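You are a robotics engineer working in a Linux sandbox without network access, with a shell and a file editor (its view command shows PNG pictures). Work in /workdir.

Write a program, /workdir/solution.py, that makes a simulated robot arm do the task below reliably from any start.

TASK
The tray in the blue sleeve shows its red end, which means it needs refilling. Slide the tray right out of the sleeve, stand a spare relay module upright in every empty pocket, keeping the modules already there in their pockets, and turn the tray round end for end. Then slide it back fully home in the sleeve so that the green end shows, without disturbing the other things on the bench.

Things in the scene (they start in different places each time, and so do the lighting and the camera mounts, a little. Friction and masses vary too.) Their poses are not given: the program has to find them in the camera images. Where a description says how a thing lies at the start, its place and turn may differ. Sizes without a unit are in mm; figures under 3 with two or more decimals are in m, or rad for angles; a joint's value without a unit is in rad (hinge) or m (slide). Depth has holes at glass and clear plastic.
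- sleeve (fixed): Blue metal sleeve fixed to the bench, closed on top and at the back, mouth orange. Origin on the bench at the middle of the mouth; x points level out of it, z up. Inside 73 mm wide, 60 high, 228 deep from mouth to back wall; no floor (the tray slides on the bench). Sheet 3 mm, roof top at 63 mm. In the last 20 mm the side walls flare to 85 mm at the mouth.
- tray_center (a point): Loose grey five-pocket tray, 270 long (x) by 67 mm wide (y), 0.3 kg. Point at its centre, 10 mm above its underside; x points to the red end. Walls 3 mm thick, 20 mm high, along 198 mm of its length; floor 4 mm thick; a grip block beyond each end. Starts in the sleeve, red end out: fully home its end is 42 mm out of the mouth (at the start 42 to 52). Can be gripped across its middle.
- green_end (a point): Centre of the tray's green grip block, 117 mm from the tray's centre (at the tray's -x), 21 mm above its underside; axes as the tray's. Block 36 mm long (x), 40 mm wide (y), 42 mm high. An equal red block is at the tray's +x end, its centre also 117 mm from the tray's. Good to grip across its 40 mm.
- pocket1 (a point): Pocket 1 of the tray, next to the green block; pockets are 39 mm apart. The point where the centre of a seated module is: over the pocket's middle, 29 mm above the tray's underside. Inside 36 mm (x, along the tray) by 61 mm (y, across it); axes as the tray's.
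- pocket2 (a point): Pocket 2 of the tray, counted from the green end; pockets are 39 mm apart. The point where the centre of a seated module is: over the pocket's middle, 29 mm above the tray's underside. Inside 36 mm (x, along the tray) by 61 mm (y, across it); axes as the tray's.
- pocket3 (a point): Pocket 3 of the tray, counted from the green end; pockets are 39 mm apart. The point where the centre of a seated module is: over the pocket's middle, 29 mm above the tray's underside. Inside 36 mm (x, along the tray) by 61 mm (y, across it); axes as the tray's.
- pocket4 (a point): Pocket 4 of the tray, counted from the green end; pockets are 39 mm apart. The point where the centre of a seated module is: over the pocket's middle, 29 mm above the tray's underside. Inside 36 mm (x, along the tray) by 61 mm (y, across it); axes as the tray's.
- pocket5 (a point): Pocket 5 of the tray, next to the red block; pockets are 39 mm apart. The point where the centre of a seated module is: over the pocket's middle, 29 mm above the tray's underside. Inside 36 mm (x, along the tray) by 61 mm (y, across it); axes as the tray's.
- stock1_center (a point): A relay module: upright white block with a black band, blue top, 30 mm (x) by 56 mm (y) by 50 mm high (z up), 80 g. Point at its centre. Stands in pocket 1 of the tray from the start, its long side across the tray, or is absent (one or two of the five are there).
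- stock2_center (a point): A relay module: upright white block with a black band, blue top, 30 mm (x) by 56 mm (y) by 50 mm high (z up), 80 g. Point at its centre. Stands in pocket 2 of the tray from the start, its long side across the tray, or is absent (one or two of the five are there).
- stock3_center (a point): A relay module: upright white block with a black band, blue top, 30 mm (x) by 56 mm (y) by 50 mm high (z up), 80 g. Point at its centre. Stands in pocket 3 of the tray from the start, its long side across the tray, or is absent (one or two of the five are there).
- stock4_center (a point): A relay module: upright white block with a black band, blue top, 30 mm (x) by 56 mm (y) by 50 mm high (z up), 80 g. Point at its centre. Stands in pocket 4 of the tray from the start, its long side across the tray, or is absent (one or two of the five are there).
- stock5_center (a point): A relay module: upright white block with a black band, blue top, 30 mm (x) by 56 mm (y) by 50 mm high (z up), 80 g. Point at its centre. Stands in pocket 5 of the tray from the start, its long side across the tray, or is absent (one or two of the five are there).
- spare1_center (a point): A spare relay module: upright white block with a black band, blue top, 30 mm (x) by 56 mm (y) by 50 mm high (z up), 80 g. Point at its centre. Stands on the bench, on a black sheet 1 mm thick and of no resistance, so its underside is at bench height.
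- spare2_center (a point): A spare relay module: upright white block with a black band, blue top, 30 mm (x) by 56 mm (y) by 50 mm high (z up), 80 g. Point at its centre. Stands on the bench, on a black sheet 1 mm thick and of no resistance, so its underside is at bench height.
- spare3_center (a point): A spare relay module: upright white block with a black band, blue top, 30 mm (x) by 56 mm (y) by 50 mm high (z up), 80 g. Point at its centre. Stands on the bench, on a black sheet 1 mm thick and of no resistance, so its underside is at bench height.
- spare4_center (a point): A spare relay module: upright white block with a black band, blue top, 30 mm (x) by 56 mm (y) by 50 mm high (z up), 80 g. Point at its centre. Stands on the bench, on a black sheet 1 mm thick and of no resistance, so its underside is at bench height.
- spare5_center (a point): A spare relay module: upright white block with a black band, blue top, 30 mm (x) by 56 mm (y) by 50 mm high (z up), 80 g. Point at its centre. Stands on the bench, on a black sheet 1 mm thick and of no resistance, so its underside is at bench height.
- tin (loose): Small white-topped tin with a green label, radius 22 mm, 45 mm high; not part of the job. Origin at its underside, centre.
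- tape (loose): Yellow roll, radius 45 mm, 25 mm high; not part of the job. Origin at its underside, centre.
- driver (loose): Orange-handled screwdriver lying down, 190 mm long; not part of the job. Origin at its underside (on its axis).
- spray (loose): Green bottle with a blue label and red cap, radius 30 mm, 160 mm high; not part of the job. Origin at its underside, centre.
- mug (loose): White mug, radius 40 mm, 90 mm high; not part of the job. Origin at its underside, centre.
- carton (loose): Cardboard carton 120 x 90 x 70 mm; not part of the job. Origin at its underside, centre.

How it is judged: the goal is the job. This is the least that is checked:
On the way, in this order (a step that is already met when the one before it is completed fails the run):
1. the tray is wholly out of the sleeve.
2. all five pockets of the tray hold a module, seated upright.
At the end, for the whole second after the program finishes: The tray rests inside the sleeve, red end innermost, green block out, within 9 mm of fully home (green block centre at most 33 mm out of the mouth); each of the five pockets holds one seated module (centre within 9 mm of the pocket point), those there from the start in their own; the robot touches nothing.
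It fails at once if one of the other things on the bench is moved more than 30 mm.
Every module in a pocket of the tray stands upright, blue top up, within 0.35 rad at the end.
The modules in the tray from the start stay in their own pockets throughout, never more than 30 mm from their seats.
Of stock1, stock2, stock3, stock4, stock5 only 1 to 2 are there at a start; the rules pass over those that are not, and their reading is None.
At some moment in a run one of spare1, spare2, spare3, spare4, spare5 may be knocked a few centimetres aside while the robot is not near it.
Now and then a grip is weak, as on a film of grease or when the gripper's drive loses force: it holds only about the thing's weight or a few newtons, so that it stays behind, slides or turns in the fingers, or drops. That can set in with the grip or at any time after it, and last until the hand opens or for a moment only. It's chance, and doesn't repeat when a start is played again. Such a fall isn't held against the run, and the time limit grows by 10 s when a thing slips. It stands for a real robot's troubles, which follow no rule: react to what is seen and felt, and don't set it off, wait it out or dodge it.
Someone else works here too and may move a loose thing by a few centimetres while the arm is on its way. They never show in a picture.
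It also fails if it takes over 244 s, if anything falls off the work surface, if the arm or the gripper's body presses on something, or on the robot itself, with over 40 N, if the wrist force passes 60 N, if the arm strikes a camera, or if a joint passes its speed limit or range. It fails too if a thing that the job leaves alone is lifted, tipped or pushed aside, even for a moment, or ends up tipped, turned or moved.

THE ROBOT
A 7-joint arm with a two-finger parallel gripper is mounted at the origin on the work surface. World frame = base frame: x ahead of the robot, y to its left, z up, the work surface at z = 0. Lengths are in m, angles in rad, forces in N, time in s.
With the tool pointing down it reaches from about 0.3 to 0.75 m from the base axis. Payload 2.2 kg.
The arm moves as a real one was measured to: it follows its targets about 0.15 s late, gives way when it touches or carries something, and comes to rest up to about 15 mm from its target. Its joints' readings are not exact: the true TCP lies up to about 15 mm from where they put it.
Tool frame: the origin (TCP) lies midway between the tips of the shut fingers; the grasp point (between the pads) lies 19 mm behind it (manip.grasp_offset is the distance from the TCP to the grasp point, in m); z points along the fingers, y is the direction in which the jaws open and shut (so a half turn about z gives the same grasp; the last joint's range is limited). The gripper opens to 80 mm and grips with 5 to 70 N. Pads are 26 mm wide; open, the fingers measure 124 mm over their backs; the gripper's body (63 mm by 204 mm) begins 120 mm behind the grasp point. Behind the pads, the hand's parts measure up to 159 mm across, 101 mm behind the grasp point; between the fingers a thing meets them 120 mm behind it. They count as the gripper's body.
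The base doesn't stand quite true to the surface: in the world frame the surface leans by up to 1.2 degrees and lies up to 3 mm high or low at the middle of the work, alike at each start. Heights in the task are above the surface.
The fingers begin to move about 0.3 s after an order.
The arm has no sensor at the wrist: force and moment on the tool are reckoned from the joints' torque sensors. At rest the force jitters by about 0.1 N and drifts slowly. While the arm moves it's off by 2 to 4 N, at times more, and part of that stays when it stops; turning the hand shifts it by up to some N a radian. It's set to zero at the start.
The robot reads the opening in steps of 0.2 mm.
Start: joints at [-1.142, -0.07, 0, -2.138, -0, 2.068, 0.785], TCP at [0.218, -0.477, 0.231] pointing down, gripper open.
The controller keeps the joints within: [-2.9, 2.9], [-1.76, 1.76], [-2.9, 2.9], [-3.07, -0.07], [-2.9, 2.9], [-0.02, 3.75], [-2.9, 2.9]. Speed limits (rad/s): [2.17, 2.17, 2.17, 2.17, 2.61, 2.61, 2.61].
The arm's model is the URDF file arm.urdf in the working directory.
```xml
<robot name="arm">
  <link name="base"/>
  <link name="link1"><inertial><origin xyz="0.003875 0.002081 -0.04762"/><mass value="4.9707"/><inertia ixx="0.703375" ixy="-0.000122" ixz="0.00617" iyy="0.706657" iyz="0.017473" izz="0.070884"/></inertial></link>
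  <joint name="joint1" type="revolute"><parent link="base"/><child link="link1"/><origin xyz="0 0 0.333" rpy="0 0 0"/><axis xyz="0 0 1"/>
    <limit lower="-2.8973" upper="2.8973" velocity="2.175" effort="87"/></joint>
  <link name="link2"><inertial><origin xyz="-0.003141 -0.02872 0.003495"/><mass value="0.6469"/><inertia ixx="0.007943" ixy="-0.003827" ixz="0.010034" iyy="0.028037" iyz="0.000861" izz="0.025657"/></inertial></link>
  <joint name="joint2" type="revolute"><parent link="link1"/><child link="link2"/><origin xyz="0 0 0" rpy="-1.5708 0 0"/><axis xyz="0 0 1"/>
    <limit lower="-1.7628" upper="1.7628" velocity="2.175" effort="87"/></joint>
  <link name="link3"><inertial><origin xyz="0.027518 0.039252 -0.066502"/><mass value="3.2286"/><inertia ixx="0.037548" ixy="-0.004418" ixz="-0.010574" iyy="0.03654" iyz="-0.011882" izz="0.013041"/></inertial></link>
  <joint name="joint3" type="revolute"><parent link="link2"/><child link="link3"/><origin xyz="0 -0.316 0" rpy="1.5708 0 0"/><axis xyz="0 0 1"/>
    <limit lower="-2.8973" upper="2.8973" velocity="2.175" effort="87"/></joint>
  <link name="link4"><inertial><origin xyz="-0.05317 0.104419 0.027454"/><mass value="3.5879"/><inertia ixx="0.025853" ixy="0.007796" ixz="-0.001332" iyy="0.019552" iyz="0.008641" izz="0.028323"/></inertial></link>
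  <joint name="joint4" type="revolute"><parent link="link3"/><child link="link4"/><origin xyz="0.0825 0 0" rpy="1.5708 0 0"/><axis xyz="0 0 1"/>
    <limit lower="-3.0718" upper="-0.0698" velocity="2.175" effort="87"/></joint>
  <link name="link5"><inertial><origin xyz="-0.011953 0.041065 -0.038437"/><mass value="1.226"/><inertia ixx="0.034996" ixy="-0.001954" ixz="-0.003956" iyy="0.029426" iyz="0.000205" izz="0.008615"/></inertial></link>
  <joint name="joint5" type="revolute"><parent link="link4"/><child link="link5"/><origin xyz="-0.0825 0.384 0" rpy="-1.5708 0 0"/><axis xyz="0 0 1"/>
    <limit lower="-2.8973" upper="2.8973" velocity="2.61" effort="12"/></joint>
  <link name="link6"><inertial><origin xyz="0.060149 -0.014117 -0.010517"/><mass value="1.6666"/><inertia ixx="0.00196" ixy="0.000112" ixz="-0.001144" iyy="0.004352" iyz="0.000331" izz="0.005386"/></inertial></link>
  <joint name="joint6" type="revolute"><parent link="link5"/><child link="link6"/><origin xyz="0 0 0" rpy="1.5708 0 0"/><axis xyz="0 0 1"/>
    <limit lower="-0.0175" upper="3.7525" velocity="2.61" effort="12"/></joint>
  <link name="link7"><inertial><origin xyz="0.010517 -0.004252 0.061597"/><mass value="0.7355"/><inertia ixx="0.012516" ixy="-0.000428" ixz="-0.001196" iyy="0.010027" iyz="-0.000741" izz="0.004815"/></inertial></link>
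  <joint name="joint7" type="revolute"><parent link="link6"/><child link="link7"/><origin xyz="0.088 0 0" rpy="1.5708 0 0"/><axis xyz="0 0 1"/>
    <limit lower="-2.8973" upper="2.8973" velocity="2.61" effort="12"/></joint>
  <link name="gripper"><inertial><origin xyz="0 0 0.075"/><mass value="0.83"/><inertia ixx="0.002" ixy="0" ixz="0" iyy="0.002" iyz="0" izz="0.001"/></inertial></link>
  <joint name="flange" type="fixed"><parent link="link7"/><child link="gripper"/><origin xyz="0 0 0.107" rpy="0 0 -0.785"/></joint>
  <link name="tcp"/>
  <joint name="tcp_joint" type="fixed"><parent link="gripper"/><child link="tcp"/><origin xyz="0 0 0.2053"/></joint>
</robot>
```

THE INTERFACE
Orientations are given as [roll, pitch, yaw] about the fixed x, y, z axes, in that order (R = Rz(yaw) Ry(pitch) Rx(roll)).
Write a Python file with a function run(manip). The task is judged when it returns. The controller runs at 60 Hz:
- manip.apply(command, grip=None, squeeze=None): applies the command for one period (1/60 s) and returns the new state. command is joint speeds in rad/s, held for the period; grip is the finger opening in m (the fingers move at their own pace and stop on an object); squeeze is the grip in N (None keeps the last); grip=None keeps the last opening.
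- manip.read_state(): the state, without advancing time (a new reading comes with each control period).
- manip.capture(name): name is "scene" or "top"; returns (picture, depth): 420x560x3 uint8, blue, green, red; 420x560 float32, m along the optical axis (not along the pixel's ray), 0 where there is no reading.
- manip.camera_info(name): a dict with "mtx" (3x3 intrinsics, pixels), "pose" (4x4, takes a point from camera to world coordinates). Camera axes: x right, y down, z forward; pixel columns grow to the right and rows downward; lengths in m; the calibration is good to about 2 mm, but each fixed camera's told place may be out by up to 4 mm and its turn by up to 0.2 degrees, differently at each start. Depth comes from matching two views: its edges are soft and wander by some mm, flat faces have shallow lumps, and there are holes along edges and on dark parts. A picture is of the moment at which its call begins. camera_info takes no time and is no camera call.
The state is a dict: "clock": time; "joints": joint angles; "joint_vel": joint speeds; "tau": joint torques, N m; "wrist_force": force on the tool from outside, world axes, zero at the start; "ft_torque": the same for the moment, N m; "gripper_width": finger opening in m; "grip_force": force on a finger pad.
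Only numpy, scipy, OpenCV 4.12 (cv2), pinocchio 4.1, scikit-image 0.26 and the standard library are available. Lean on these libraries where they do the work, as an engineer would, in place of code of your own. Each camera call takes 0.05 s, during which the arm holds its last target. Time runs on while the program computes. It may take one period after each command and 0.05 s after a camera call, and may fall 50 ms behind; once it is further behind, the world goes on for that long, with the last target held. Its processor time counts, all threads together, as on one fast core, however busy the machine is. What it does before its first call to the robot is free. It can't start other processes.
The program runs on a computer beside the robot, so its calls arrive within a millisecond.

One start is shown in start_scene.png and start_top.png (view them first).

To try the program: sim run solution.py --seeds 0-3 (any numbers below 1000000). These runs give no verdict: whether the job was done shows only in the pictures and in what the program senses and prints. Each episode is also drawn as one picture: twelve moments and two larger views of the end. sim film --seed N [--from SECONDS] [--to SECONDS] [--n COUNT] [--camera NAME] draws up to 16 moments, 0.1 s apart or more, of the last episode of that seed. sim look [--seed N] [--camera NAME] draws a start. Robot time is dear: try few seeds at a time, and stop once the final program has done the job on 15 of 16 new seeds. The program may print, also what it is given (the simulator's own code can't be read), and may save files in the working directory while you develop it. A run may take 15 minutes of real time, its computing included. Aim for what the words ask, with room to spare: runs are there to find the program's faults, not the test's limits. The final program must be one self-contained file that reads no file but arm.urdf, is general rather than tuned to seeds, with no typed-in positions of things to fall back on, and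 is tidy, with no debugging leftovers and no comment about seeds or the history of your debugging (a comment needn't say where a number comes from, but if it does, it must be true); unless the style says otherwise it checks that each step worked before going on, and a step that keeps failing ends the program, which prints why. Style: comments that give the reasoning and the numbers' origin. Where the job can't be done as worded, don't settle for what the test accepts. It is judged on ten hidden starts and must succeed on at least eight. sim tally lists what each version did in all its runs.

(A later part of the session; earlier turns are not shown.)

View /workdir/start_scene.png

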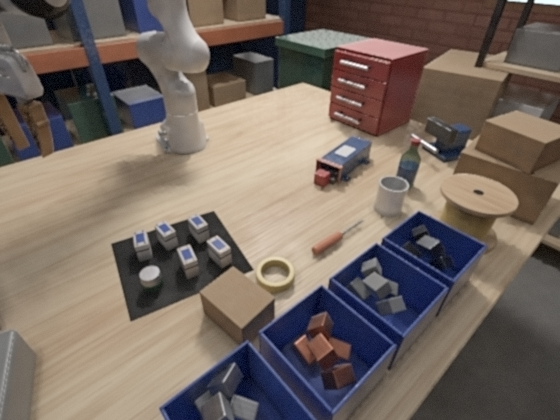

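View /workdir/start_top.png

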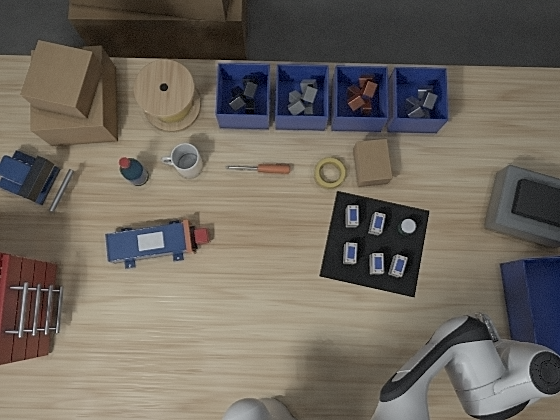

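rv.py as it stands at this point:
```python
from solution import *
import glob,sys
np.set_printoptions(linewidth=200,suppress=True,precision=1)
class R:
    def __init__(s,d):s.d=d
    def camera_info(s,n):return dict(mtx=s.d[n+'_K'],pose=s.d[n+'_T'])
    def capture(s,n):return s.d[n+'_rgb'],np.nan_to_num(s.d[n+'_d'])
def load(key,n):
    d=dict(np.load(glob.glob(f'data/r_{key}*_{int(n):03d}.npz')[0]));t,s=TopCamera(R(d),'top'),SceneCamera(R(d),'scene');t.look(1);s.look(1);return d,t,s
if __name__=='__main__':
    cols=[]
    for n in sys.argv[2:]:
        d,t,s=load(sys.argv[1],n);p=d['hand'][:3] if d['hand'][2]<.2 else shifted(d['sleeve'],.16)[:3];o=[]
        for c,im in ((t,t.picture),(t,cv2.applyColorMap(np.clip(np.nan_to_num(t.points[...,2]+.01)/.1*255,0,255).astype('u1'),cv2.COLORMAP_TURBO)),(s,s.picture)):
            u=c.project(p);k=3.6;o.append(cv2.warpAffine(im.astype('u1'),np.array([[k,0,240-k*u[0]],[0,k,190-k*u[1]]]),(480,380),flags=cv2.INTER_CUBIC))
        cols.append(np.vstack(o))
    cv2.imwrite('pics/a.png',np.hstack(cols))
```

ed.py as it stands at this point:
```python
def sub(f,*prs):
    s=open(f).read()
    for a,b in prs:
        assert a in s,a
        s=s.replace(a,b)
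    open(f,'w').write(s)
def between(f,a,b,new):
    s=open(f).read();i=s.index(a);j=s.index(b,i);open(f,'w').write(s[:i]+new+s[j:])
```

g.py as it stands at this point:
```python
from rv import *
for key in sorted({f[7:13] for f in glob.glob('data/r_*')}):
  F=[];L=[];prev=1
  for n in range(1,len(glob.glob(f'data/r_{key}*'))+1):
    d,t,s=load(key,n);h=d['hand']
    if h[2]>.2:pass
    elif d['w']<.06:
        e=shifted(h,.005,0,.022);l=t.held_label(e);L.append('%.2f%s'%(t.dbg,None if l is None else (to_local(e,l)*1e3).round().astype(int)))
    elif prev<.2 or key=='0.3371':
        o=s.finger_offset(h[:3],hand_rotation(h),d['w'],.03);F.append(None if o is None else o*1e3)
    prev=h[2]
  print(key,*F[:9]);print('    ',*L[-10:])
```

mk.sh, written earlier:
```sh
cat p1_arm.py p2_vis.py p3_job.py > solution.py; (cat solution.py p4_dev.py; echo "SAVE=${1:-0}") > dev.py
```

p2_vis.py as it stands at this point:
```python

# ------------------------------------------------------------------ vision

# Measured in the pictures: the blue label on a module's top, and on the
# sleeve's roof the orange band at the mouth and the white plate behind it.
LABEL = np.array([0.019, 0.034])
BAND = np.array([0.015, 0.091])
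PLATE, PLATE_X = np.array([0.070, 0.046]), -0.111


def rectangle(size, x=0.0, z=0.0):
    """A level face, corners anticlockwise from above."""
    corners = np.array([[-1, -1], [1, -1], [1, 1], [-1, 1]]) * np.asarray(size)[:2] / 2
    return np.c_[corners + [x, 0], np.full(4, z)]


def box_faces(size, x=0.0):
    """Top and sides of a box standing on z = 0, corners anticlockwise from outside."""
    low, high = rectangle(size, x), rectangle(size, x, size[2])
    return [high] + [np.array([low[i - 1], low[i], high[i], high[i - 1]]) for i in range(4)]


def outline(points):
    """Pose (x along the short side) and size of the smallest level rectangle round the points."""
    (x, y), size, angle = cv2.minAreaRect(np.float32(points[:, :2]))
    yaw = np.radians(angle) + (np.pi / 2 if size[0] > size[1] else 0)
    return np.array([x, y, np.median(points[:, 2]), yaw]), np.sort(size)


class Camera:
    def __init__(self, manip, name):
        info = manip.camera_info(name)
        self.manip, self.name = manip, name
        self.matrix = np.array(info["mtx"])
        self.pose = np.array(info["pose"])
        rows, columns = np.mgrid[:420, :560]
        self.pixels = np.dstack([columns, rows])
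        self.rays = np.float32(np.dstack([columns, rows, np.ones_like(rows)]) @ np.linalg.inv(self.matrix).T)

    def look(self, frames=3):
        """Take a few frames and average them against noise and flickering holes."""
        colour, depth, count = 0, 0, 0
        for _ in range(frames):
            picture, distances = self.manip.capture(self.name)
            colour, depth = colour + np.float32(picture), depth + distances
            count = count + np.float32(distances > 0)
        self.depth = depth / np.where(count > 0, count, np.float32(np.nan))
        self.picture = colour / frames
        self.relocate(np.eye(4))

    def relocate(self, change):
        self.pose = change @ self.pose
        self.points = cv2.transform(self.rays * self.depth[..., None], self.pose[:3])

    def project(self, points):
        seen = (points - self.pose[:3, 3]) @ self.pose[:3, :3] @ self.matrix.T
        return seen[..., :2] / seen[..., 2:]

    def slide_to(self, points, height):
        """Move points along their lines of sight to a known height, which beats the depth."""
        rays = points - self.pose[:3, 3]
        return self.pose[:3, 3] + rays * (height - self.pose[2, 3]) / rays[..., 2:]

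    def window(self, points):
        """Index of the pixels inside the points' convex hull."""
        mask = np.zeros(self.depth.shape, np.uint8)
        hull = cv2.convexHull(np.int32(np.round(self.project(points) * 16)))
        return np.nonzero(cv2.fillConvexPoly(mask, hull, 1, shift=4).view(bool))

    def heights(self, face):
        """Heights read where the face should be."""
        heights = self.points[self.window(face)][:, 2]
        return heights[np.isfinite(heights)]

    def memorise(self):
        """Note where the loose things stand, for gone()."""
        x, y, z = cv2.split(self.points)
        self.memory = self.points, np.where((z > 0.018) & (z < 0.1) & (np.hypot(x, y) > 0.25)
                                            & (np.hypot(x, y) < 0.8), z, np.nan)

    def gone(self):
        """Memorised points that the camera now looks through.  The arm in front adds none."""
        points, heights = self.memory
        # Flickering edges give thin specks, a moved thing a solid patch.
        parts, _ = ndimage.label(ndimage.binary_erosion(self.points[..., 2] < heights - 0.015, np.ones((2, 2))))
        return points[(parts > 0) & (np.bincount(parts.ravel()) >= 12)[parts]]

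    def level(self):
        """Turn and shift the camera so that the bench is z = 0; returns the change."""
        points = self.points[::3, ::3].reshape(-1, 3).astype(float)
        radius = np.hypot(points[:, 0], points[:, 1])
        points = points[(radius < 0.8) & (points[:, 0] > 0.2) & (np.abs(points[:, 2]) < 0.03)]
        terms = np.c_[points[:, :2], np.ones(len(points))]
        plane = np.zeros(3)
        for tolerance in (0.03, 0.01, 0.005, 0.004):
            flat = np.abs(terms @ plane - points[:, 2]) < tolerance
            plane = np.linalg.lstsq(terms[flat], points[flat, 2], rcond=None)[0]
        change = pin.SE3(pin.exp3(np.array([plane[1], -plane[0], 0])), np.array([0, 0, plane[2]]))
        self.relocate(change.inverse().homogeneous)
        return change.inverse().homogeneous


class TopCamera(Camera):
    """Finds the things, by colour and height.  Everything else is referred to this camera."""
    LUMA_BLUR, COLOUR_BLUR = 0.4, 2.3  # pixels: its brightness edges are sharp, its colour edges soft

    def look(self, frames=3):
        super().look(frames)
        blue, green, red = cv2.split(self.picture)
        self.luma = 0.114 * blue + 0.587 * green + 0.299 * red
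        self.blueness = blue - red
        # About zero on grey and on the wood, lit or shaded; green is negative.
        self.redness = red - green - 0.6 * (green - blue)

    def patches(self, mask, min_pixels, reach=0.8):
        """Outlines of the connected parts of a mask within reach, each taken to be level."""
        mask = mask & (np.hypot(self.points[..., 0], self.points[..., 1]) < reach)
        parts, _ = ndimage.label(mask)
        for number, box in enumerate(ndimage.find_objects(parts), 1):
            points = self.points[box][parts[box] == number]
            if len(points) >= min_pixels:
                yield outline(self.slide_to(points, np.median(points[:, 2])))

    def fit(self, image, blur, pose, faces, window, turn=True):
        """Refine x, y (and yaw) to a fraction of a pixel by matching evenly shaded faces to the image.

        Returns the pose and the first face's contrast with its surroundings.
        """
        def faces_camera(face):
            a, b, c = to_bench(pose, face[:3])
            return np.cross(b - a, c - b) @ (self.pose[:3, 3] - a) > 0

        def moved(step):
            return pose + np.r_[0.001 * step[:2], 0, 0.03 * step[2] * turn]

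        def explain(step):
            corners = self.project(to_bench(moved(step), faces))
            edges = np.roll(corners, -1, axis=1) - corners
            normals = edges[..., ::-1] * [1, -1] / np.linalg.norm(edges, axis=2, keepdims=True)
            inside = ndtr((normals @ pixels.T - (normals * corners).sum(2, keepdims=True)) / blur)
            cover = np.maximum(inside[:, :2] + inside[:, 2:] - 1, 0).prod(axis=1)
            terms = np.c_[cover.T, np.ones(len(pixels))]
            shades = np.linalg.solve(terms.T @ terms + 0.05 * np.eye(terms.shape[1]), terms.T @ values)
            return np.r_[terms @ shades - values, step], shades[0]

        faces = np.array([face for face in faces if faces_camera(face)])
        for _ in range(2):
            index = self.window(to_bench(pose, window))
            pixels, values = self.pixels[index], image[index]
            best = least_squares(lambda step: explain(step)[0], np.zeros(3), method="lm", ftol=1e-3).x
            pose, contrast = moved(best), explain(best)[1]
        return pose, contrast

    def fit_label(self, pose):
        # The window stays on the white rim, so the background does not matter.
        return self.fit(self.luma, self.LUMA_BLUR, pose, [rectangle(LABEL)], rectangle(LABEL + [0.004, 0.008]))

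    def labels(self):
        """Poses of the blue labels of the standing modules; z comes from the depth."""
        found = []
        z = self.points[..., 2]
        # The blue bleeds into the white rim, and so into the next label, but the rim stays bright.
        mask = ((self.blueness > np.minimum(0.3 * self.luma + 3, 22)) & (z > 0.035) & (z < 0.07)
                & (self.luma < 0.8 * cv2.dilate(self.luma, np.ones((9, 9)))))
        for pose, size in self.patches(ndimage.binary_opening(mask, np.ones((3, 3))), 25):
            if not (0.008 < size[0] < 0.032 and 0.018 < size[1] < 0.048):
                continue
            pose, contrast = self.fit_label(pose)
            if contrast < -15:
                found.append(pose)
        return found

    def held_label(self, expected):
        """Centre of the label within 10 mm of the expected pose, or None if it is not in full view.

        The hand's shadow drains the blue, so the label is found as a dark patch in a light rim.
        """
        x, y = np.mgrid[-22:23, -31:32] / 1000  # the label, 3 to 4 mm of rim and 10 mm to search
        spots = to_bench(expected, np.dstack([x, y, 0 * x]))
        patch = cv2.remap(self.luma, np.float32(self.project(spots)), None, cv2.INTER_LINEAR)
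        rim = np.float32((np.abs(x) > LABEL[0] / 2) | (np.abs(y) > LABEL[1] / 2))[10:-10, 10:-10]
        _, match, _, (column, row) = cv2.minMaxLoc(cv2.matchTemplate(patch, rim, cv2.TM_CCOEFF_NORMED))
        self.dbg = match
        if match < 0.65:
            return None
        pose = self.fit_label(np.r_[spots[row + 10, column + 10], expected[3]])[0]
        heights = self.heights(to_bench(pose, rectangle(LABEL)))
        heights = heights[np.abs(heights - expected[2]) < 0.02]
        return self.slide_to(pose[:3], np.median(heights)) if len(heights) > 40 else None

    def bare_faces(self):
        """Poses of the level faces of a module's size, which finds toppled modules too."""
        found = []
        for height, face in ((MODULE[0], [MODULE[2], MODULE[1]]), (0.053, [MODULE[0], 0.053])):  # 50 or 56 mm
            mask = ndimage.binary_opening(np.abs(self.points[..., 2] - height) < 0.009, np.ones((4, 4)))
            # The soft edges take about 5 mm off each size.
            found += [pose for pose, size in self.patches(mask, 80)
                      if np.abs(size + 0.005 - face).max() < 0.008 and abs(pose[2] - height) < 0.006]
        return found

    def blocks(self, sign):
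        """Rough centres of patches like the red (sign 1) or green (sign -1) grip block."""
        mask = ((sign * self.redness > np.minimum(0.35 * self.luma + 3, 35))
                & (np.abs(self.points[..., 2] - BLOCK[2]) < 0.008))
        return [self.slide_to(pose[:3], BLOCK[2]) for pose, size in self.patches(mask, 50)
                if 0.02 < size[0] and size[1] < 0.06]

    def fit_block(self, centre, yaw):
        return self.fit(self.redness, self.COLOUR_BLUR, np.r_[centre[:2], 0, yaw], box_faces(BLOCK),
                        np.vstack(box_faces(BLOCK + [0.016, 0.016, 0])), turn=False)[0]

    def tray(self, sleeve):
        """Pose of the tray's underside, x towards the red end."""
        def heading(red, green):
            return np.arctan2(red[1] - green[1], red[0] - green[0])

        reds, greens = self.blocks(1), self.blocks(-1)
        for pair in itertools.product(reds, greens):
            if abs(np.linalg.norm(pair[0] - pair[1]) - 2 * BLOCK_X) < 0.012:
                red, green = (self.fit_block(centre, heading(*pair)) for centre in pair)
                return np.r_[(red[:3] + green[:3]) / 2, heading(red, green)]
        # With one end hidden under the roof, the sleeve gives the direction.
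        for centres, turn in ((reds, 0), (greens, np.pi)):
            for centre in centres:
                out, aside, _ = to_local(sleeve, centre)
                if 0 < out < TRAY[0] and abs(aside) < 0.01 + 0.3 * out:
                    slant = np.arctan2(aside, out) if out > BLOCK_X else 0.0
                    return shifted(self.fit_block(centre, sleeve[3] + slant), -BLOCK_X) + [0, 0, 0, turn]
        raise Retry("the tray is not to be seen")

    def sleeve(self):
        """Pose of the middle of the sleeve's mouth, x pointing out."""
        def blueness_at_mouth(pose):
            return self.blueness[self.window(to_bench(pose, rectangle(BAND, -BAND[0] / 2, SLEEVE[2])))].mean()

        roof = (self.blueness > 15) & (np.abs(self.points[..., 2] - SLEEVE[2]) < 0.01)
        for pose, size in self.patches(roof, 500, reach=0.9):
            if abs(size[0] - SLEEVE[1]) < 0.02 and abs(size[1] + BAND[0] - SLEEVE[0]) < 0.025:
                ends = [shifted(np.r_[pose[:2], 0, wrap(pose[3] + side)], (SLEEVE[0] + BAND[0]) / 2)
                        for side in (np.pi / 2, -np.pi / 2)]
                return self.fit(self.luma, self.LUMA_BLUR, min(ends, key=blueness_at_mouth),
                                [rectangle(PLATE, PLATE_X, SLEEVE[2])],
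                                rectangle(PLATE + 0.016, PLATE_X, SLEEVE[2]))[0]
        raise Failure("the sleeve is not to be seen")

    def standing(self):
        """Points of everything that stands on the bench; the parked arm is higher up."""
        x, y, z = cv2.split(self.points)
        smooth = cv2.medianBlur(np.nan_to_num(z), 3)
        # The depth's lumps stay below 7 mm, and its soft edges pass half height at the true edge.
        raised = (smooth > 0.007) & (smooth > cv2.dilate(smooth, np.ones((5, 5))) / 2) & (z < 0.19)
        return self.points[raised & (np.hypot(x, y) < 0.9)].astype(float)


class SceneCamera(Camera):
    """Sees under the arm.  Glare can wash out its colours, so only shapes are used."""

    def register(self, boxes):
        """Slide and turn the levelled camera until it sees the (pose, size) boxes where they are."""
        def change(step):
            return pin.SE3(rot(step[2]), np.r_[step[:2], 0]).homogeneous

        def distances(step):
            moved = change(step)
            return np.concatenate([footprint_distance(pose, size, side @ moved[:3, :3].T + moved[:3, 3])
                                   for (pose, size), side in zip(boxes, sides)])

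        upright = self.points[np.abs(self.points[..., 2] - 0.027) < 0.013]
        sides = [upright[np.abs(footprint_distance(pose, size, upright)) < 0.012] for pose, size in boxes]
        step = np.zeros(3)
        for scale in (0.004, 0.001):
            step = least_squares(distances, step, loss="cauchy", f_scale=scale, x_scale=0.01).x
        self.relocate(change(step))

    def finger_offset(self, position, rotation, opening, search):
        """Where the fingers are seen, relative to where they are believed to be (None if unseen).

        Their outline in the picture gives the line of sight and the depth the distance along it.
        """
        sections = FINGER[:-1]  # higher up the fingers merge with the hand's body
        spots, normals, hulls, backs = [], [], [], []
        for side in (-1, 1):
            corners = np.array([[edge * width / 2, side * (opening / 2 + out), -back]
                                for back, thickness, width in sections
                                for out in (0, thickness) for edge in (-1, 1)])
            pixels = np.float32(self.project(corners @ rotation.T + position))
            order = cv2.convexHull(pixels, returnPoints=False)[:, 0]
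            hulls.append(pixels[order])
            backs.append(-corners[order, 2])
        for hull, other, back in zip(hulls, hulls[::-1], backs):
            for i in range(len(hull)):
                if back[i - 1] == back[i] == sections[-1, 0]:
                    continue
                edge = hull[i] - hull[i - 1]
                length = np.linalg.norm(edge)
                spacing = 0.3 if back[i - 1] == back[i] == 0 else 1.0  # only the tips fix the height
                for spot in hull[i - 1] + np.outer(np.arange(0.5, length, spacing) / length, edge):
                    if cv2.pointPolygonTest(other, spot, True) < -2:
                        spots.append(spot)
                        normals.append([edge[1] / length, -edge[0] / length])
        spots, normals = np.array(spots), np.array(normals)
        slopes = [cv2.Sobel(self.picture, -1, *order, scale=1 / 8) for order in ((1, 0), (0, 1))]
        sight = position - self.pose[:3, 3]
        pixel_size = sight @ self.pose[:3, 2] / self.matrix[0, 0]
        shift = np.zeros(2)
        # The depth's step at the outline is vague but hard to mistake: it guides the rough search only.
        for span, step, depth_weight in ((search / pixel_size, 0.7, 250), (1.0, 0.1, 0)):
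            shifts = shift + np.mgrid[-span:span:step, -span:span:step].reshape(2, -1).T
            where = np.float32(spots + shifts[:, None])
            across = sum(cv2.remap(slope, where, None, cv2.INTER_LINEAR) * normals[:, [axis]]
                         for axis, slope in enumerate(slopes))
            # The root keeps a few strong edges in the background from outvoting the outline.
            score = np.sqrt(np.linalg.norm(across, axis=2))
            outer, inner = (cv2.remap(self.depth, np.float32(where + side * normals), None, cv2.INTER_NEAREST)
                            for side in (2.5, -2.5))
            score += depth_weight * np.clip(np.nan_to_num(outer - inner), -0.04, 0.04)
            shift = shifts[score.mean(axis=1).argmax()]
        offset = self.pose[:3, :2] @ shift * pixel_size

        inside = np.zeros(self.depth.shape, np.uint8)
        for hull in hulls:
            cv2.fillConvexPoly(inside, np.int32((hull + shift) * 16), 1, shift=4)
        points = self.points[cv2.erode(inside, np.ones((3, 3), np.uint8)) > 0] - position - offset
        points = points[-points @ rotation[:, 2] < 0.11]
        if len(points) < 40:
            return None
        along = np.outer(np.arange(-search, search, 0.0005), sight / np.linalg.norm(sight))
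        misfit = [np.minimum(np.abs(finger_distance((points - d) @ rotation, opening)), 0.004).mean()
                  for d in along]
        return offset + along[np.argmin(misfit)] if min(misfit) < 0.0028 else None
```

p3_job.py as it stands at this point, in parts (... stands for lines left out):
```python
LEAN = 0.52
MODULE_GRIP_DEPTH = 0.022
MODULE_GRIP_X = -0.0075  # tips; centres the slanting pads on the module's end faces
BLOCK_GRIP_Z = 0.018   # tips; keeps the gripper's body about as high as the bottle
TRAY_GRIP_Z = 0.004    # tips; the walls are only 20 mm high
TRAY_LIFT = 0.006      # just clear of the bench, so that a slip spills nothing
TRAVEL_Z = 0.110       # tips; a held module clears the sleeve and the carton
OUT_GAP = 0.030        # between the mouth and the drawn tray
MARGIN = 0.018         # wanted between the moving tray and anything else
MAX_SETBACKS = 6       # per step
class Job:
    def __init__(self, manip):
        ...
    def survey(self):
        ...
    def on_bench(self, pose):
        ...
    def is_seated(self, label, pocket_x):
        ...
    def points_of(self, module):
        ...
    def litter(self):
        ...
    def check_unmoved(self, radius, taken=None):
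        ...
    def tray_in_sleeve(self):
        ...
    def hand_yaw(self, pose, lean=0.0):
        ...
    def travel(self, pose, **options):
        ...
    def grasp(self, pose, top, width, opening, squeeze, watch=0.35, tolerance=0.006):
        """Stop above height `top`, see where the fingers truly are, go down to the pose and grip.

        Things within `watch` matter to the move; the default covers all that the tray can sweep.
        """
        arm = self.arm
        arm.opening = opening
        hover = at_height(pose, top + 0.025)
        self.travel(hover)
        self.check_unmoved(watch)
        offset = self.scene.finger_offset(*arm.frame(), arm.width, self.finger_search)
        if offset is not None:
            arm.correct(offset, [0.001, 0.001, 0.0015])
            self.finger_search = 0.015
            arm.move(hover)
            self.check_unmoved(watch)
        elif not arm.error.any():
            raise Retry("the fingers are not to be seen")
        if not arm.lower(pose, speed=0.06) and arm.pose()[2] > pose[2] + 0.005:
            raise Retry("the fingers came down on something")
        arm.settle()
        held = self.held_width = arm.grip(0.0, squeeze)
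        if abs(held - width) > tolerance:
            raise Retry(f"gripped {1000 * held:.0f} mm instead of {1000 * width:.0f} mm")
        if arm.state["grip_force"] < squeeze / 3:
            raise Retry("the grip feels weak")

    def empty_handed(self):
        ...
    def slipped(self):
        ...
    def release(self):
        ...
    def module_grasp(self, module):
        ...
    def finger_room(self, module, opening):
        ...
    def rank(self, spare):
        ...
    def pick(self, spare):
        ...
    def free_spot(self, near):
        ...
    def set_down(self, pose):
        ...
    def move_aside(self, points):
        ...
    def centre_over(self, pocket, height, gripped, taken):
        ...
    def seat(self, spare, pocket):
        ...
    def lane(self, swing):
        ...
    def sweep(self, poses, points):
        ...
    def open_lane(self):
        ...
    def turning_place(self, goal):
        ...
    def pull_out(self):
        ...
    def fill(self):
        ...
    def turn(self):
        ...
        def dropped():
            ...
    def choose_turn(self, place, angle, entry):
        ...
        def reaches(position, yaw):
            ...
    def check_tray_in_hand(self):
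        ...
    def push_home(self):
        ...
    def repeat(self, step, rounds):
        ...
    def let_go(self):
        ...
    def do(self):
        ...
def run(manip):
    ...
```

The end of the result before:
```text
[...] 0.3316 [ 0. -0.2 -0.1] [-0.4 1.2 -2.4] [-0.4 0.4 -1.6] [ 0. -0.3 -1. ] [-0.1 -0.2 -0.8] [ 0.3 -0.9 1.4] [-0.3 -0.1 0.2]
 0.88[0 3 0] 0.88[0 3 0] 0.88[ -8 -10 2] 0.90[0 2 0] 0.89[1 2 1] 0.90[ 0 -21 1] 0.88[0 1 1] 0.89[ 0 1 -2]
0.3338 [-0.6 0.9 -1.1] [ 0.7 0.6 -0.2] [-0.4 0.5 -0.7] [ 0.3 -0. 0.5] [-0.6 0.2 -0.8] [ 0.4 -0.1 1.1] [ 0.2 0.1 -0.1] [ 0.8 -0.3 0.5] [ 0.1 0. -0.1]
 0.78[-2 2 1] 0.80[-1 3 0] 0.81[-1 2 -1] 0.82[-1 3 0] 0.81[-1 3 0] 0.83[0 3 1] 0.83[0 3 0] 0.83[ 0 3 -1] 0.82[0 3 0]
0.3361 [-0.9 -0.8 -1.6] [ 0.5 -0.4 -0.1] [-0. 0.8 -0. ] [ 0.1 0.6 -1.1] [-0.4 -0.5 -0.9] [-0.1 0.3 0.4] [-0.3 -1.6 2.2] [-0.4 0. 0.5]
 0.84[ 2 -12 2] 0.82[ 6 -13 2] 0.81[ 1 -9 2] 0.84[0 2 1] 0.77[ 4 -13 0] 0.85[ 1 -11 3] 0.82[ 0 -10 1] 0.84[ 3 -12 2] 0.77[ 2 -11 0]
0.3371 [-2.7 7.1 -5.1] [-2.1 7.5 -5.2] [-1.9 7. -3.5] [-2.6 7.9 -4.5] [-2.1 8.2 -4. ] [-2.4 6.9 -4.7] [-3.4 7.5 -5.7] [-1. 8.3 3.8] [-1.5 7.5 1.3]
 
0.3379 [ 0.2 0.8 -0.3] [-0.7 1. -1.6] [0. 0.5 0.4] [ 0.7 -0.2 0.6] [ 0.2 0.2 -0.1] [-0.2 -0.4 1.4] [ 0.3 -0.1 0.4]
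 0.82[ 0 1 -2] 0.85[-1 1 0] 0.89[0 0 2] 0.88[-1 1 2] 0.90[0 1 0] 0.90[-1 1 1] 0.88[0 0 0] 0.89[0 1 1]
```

```bash
cd /workdir; awk '/^seed 15:/,/^seed 16:/' log1.txt | grep "centre\|survey"; cat > g2.py <<'E'
from rv import *
ims=[]
for key in ('0.3316','0.3361','0.3338'):
  for n in range(1,len(glob.glob(f'data/r_{key}*'))+1):
    d,t,s=load(key,n);h=d['hand']
    if h[2]<.2 and d['w']<.06:
        e=shifted(h,.005,0,.022);o=t.fit_label;P=[]
        t.fit_label=lambda p:(P.append(p[:3]),o(p))[1]
        P.append(t.held_label(e))
        x,y=np.mgrid[-30:30:.25,-45:45:.25]/1e3;im=cv2.remap(t.picture,np.float32(t.project(to_bench(e,np.dstack([x,y,0*x])))),None,cv2.INTER_LINEAR).astype('u1')
        for p,c in zip(P,((0,255,0),(0,0,255))):q=to_local(e,p)*4e3;cv2.circle(im,(int(180+q[1]),int(120+q[0])),4,c,-1)
        ims.append(im)
cv2.imwrite('pics/a.png',np.vstack([np.hstack(ims[i:i+5]) for i in range(0,20,5)]))
E
python3 g2.py
```

View /workdir/pics/a.png

```text
    0.0 survey () -> None #1 tray [-88.5  -1.8   0.    0. ] empty 5 spares 5 seats ()
    13.2 survey () -> None #4 tray [-87.9   1.4   0.    0. ] empty 5 spares 5 seats ()
    26.3 survey () -> None #7 tray [165.3  -1.2   0.   -3. ] empty 4 spares 5 seats ([-0.7  0.4 -0.9])
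    37.0 centre_over  -> [  3.9   2.6 -25.9] 
    42.2 survey () -> None #12 tray [165.3  -1.2   0.   -3.3] empty 3 spares 4 seats ([-0.8  0.4 -1.5] [ 0.2 -0.7  0.2])
    52.5 centre_over  -> [  4.5   2.4 -26.2] 
    57.6 survey () -> None #17 tray [165.3  -1.3   0.   -3.2] empty 2 spares 3 seats ([-0.7  0.4 -0.7] [ 0.3 -0.7  1.1] [ 0.3 -0.7 -0.1])
    69.0 centre_over  -> [  4.1   1.7 -27.2] 
    74.0 survey () -> None #23 tray [165.3  -1.3   0.   -3.1] empty 1 spares 2 seats ([-0.6  0.4 -0.3] [ 0.3 -0.7  1.2] [ 0.1 -0.5 -1.4] [0.  0.3 0.8])
    84.6 centre_over  -> [  5.2   0.8 -27.8] 
    89.4 survey () -> None #28 tray [165.4  -1.3   0.   -4. ] empty 0 spares 1 seats ([-0.9  0.4 -1.8] [ 0.2 -0.7  1.4] [ 0.1 -0.6 -0.7] [-0.1  0.4  0.5] [ 0.1 -0.4  0.2])
    110.7 survey () -> None #31 tray [  55.2    0.5    0.  3132. ] empty 1 spares 1 seats ([1.1 1.5 2.1] [ 2.2  0.5 -0.9] [ 2.1  1.  -0.5] [1.9 2.5 1.4])
    125.9 survey () -> None #34 tray [  -92.1    -1.6     0.  -3141.6] empty 5 spares 1 seats ()
```

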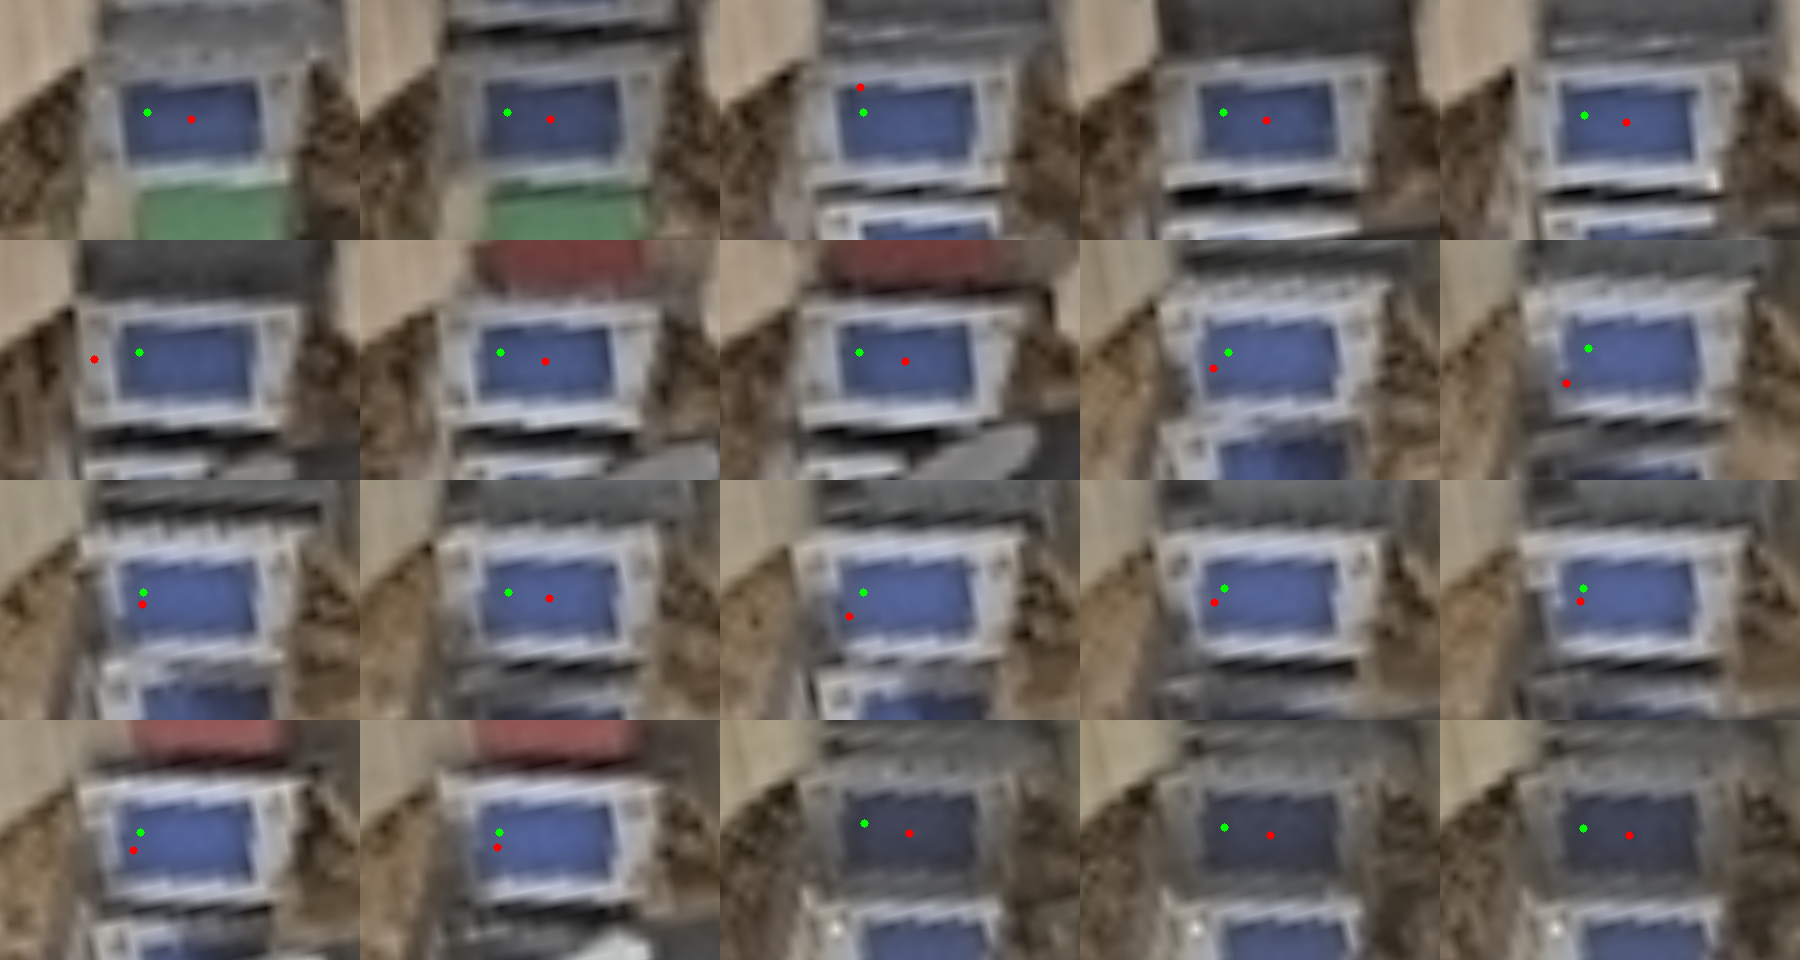

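```bash
cd /workdir; python3 - <<'E'
from ed import *
sub('p2_vis.py',('''        pose = self.fit_label(np.r_[spots[row + 10, column + 10], expected[3]])[0]
''','''        rough = shifted(expected[:4], (row - 10) / 1000, (column - 10) / 1000)
        pose = self.fit_label(rough)[0]
        if np.linalg.norm(pose[:2] - rough[:2]) > 0.002:
            return None
'''))
sub('p3_job.py',('''        self.travel(hover)
        self.check_unmoved(watch)
        offset = self.scene.finger_offset(*arm.frame(), arm.width, self.finger_search)
        if offset is not None:
            arm.correct(offset, [0.001, 0.001, 0.0015])
            self.finger_search = 0.015
            arm.move(hover)
            self.check_unmoved(watch)
        elif not arm.error.any():
            raise Retry("the fingers are not to be seen")
''','''        for rise in (0.0, 0.04, 0.08):  # higher up the fingers have another background
            self.travel(shifted(hover, z=rise))
            self.check_unmoved(watch)
            offset = self.scene.finger_offset(*arm.frame(), arm.width, self.finger_search)
            if offset is not None:
                arm.correct(offset, [0.001, 0.001, 0.0015])
                self.finger_search = 0.015
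                break
        if not arm.error.any():
            raise Retry("the fingers are not to be seen")
        arm.move(hover)
        self.check_unmoved(watch)
'''))
E
echo "_t(TopCamera,'held_label',lambda j:round(j.top.dbg,2),args=False)" >> p4_dev.py; sh mk.sh 1; python3 g.py | sed 's/  */ /g' | grep -A1 "0.3316\|0.3361"; rm data/r_*; for s in 14 17 21; do sim run dev.py --seeds $s > l$s.txt & done; wait; cat l14.txt l17.txt l21.txt | grep -v "release\|pick \|move stopped\|drawn"
```

```text
0.3316 [ 0. -0.2 -0.1] [-0.4 1.2 -2.4] [-0.4 0.4 -1.6] [ 0. -0.3 -1. ] [-0.1 -0.2 -0.8] [ 0.3 -0.9 1.4] [-0.3 -0.1 0.2]
 0.88[0 3 0] 0.88[0 3 0] 0.88[0 2 2] 0.90[0 2 0] 0.89[1 2 1] 0.90[0 1 0] 0.88[0 1 1] 0.89[ 0 1 -2]
--
0.3361 [-0.9 -0.8 -1.6] [ 0.5 -0.4 -0.1] [-0. 0.8 -0. ] [ 0.1 0.6 -1.1] [-0.4 -0.5 -0.9] [-0.1 0.3 0.4] [-0.3 -1.6 2.2] [-0.4 0. 0.5]
 0.84[0 2 1] 0.82[-1 3 2] 0.81[0 2 1] 0.84[0 2 1] 0.77[ 0 1 -1] 0.85[-1 2 2] 0.82[-1 2 0] 0.84[0 1 2] 0.77[0 1 0]
seed 14: ran (115.85 s, 0.5 s of it while the program computed)
  peaks (forces smoothed over 0.04 s; joint_speed as a share of its limit): {'wrist_N': 28.51, 'joint_speed': 0.67}; upsets: ['spare4 knocked at 45.0 s']
  printed:
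    0.0 survey () -> None #1 tray [-87.7  -1.4   0.    0. ] empty 5 spares 5 seats ()
    5.6 finger_offset  -> [-2.5  7.3 -5.1] 
    13.5 move_aside  -> None 
    15.8 survey () -> None #4 tray [-87.6  -1.5   0.    0. ] empty 5 spares 5 seats ()
    19.8 finger_offset  -> [ 1. -0.  3.] 
    29.1 survey () -> None #7 tray [164.    0.9   0.  -23.8] empty 3 spares 5 seats ([-0.5  0.3 -1.8] [-1.1  0.3 -0.3])
    33.0 finger_offset  -> [-3.5  4.5 -1.4] 
    39.5 held_label  -> [512.1  46.1 128.8] 0.84
    41.1 held_label  -> [514.2  45.2  76.9] 0.86
    41.1 centre_over  -> [  8.1   2.2 -31.3] 
    46.8 survey () -> None #12 tray [164.    1.    0.  -23.6] empty 2 spares 4 seats ([-0.4  0.1 -0.5] [-3.1 -2.4 -1.1] [-1.1  0.3 -0.8])
    50.8 finger_offset  -> [-1.4 -0.6 -4.7] 
    56.5 held_label  -> [525.5 -30.7 130.7] 0.85
    57.8 held_label  -> [525.6 -31.9  76.2] 0.87
    57.8 centre_over  -> [  8.3   0.4 -30.5] 
    63.2 survey () -> None #17 tray [163.9   1.    0.  -23.7] empty 1 spares 3 seats ([-0.4  0.1 -0.9] [-3.  -2.4 -0.9] [-1.1  0.4 -1.3] [0.6 0.5 0.5])
    67.1 finger_offset  -> [ 1.6  1.4 -1.2] 
    72.2 held_label  -> [531.2 -70.8 129.3] 0.88
    73.4 held_label  -> [531.  -70.4  79.4] 0.88
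    73.4 centre_over  -> [  6.6   0.8 -28.9] 
    78.8 survey () -> None #22 tray [163.9   0.9   0.  -24.5] empty 0 spares 2 seats ([-0.4  0.2 -1. ] [-3.  -2.5 -0.3] [-1.1  0.4 -0.9] [0.6 0.6 0.5] [ 0.6  0.1 -0.1])
    78.8 choose_turn  -> (1717.7 -3117.1) 
    82.6 finger_offset  -> [1.6 0.9 3.3] 
    98.2 survey () -> None #25 tray [  53.9   -1.1    0.  3112.8] empty 1 spares 2 seats ([ 0.7  1.  -0.8] [-1.8 -0.7 -0.5] [ 0.1  2.9 -1.5] [2.1 4.4 1.1])
    103.3 finger_offset  -> [0.3 1.1 3. ] 
    111.2 push_home () -> False True
    114.2 survey () -> None #28 tray [  -92.7    -3.6     0.  -3141.6] empty 5 spares 2 seats ()
    114.2 push_home () -> True True
    Done: the tray is full and home, green end out.
1 run
seed 17: ran (111.62 s, 0.5 s of it while the program computed)
  peaks (forces smoothed over 0.04 s; joint_speed as a share of its limit): {'wrist_N': 11.86, 'joint_speed': 0.67}; upsets: ['spare4 knocked at 36.0 s']
  printed:
    0.0 survey () -> None #1 tray [-90.6  -1.3   0.    0. ] empty 5 spares 5 seats ()
    5.3 finger_offset  -> [-9.4  3.8  0.3] 
    14.7 survey () -> None #4 tray [ 157.9  -35.6    0.  -315.9] empty 4 spares 5 seats ([-0.8  0.8 -1.7])
    18.5 finger_offset  -> [-3.6  4.8 -7.8] 
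    23.3 held_label  -> [462.8  42.6 133.7] 0.88
    24.5 held_label  -> [463.2  41.   77.2] 0.88
    24.5 centre_over  -> [  7.4   1.1 -26.7] 
    29.7 survey () -> None #9 tray [ 157.8  -35.4    0.  -317. ] empty 3 spares 4 seats ([0.7 0.5 0.5] [-0.6  0.8 -2.4])
    33.1 finger_offset  -> [ 0.1  0.2 -1.5] 
    38.7 held_label  -> [449.2   6.5 130.2] 0.89
    40.0 held_label  -> [449.2   5.1  77.1] 0.9
    40.0 centre_over  -> [  7.8   0.9 -29.8] 
    45.1 survey () -> None #14 tray [ 157.8  -35.8    0.  -313.8] empty 2 spares 3 seats ([ 1.8 -2.   1.3] [ 0.2  1.5 -1.4] [-0.7  0.7 -0.7])
    48.9 finger_offset  -> [ 1.2  2.6 -2. ] 
    54.0 held_label  -> [434.4 -30.4 132.8] 0.91
    55.2 held_label  -> [434.2 -31.1  78.7] 0.89
    55.2 centre_over  -> [  7.6   0.7 -26.3] 
    60.2 survey () -> None #19 tray [ 157.8  -35.8    0.  -313.9] empty 1 spares 2 seats ([ 1.7 -1.9  0.8] [ 0.1  1.4 -1.1] [ 0.4  0.9 -0.6] [-0.7  0.8 -1.3])
    63.8 finger_offset  -> [ 1.1 -1.2  0.1] 
    68.5 held_label  -> [ 405.4 -102.6  133.4] 0.89
    69.8 held_label  -> [ 406.7 -103.8   78.3] 0.9
    69.8 centre_over  -> [  7.7   0.9 -26.2] 
    74.7 survey () -> None #24 tray [ 157.7  -35.9    0.  -314.1] empty 0 spares 1 seats ([ 1.7 -1.8 -0. ] [ 0.1  1.6 -1.4] [ 0.4  0.9 -0.2] [-0.7  0.8 -0.4] [0.2 1.2 1.6])
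    74.7 choose_turn  -> (1196.9 -2827.5) 
    78.1 finger_offset  -> [ 1.7 -3.2  4.6] 
    94.1 survey () -> None #27 tray [  49.4    1.     0.  3108.8] empty 1 spares 1 seats ([ 1.6 -2.   0.2] [-0.1  1.8  1. ] [-0.1  2.9  2.4] [1.4 3.4 0.3])
    99.1 finger_offset  -> [0.1 0.3 1.9] 
    107.0 push_home () -> False True
    110.0 survey () -> None #30 tray [  -91.     -1.4     0.  -3141.6] empty 5 spares 1 seats ()
    110.0 push_home () -> True True
    Done: the tray is full and home, green end out.
1 run
seed 21: ran (115.65 s, 0.5 s of it while the program computed)
  peaks (forces smoothed over 0.04 s; joint_speed as a share of its limit): {'wrist_N': 7.75, 'joint_speed': 0.67}; upsets: ['spare2 knocked at 38.8 s']
  printed:
    0.0 survey () -> None #1 tray [-88.8  -0.8   0.    0. ] empty 5 spares 5 seats ()
    5.4 finger_offset  -> [0.4 8.9 0.9] 
    14.7 survey () -> None #4 tray [164.7   0.4   0.  -13.6] empty 4 spares 5 seats ([1.4 0.5 0.8])
    18.1 finger_offset  -> [ 1.2  3.1 -0.8] 
    21.3   grip force fell 16.879250407218933 55.0
    24.1 held_label  -> [484.4  78.1 131. ] 0.75
    25.7 held_label  -> [485.4  78.   79.8] 0.8
    25.7 centre_over  -> [  5.8   1.4 -26.3] 
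    31.5 survey () -> None #9 tray [ 164.    36.8    0.  -159.6] empty 3 spares 4 seats ([1.  2.6 0.4] [ 2.7  2.4 -0.9])
    35.1 finger_offset  -> [-0.6 -0.4 -3.7] 
    40.1 held_label  -> [512.4  33.5 130.9] 0.87
    41.4 held_label  -> [513.   33.9  78.2] 0.86
    41.4 centre_over  -> [  5.5   1.6 -27.8] 
    46.6 survey () -> None #14 tray [ 164.    36.8    0.  -159.6] empty 2 spares 3 seats ([0.9 2.6 0.1] [ 2.8  2.3 -0.7] [ 1.2  0.7 -1. ])
    50.2 finger_offset  -> [ 1.   0.4 -1.4] 
    54.9 held_label  -> [498.5  -3.1 132.7] 0.84
    56.6 held_label  -> [500.   -2.5  77.4] 0.87
    56.6 centre_over  -> [  5.9   2.  -27.2] 
    61.8 survey () -> None #19 tray [ 164.    36.8    0.  -159.7] empty 1 spares 2 seats ([0.9 2.6 0.4] [ 2.7  2.4 -1.3] [1.2 0.5 0.1] [1.1 0.7 0.3])
    65.0 finger_offset  -> [-0.6  1.6 -0.3] 
    70.7 held_label  -> [485.9 -40.7 130.8] 0.89
    71.9 held_label  -> [487.2 -39.2  78.3] 0.9
    71.9 centre_over  -> [  5.1   1.2 -28. ] 
    77.0 survey () -> None #24 tray [ 164.2   36.7    0.  -159.9] empty 0 spares 1 seats ([0.8 2.6 0.5] [ 2.5  2.5 -1.4] [ 0.9  0.7 -1.1] [0.8 0.8 0.3] [0.7 1.  0.7])
    77.0 choose_turn  -> (-1918.3 3301.4) 
    83.1 finger_offset  -> [ 0.9 -4.3  4.4] 
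    99.2 survey () -> None #27 tray [  52.7    0.     0.  3128.3] empty 1 spares 1 seats ([1.5 2.9 0.7] [3.  3.  2.1] [ 1.8  1.5 -1.1] [2.3 2.3 0.5])
    102.6 finger_offset  -> [ 0.2 -0.3  2.8] 
    106.0   grip force fell 29.664537627249956 38.2
    110.8 push_home () -> False False
    114.0 survey () -> None #30 tray [  -92.3    -1.      0.  -3141.6] empty 5 spares 1 seats ()
    114.0 push_home () -> True False
    Done: the tray is full and home, green end out.
1 run
```

```bash
cd /workdir; sim film --seed 21 --from 25.5 --to 30.5 --n 12 --camera scene; grep "move stopped\|release" l14.txt; grep "move stopped\|release" l21.txt | head -4; ls -t pics | head -2
```

```text
picture: /workdir/pics/part_1_21.png
    12.8   move stopped, short by [ 1.8 -0.9 23.5  0.3  4.3] [-0.5  2.7 -0.2] 54.4 29.944511353969574
    13.5 release () -> None [ 320.8 -190.3   23.2 1902.2    0.9]
    26.3 release () -> None [ 541.2 -113.2   20.7 1742.8    0.6]
    42.5   move stopped, short by [ 2.  -0.4  7.1  0.2  4. ] [ 1.4  1.4 -1.4] 54.1 29.9862109310925
    43.2 release () -> None [ 519.    37.5   34.1 1715.2  521.4]
    59.2   move stopped, short by [ 2.1 -0.6  7.8  1.1  4.8] [ 0.5  0.9 -0.9] 54.2 29.982115924358368
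    59.8 release () -> None [ 528.8  -40.3   33.9 1715.5  522.2]
    75.0   move stopped, short by [ 2.  -0.7  6.6  1.7  4.8] [-0.9  0.4 -3.1] 53.9 29.99978866428137
    75.6 release () -> None [ 534.1  -77.3   31.3 1716.3  522.3]
    95.0 release () -> None [  497.4   121.7     2.8 -1395.9     0.4]
    111.2 release () -> None [ 496.5  143.1   17.9 1736.5    0.7]
    11.9 release () -> None [ 455.8  -78.1   19.6 1384.2   -0.7]
    28.0 release () -> None [ 486.3   71.6   22.6 1367.5  520.4]
    42.8   move stopped, short by [ 1.5 -0.3  7.8 -1.   1.3] [-2.  -0.9 -0.2] 54.1 29.989423770457506
    43.5 release () -> None [ 514.5   27.8   31.6 1222.5  521.2]
part_1_21.png
film_39_21.png
```

View /workdir/pics/part_1_21.png

```bash
cd /workdir; cat >> p4_dev.py <<'E'
_ot2=Arm.tick
def _tk2(s,*a):
    _ot2(s,*a);f=s.state['wrist_force'];b=_J['b']=_J.get('b',f)*.99+f*.01
    if np.linalg.norm(f-b)>11 and s.state['clock']>_J.get('tp',0)+.1:
        _J['tp']=s.state['clock'];print('%.2f'%s.state['clock'],'  FORCE',f-b,_f(s.pose()),_f(s.width),s.opening)
Arm.tick=_tk2
E
sh mk.sh 0; sim run dev.py --seeds 14 | grep "FORCE\|peaks\|release\|choose"
```

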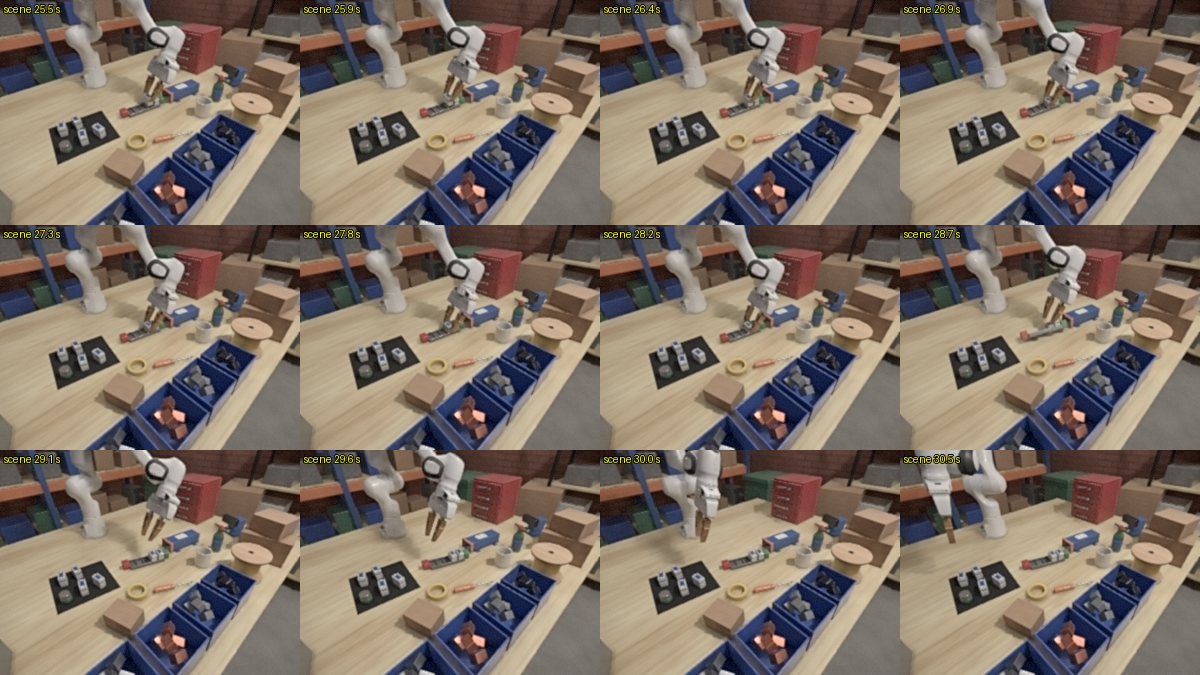

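```text
  peaks (forces smoothed over 0.04 s; joint_speed as a share of its limit): {'wrist_N': 26.19, 'joint_speed': 0.67}; upsets: ['spare4 knocked at 44.7 s']
    12.55   FORCE [-4.2  8.7 25.3] [ 319.8 -189.4   26.3 1904.3   -1. ] 53.9 0.0
    13.4 release () -> None [ 320.6 -189.7   26.2 1903.    -0.4]
    26.2 release () -> None [ 541.2 -114.1   20.4 1742.5    1.4]
    42.00   FORCE [-5.5  1.8 12.1] [ 517.1   38.6   33.8 1719.5  520.9] 54.1 0.0
    42.9 release () -> None [ 518.7   38.9   34.2 1716.2  521.2]
    58.51   FORCE [-4.1  1.9 13.1] [ 526.7  -39.8   33.7 1719.2  520.3] 53.9 0.0
    59.5 release () -> None [ 528.5  -39.8   34.  1716.4  522.4]
    74.23   FORCE [-4.3  3.2 12.5] [ 532.3  -76.9   30.9 1719.   520.2] 53.9 0.0
    75.2 release () -> None [ 534.1  -77.2   31.3 1716.8  522.6]
    78.4 choose_turn  -> (1717.7 -3117.1) 
    94.5 release () -> None [  497.3   122.1     2.8 -1398.4     2.1]
    110.5 release () -> None [ 496.5  143.2   18.  1733.9    0.5]
```

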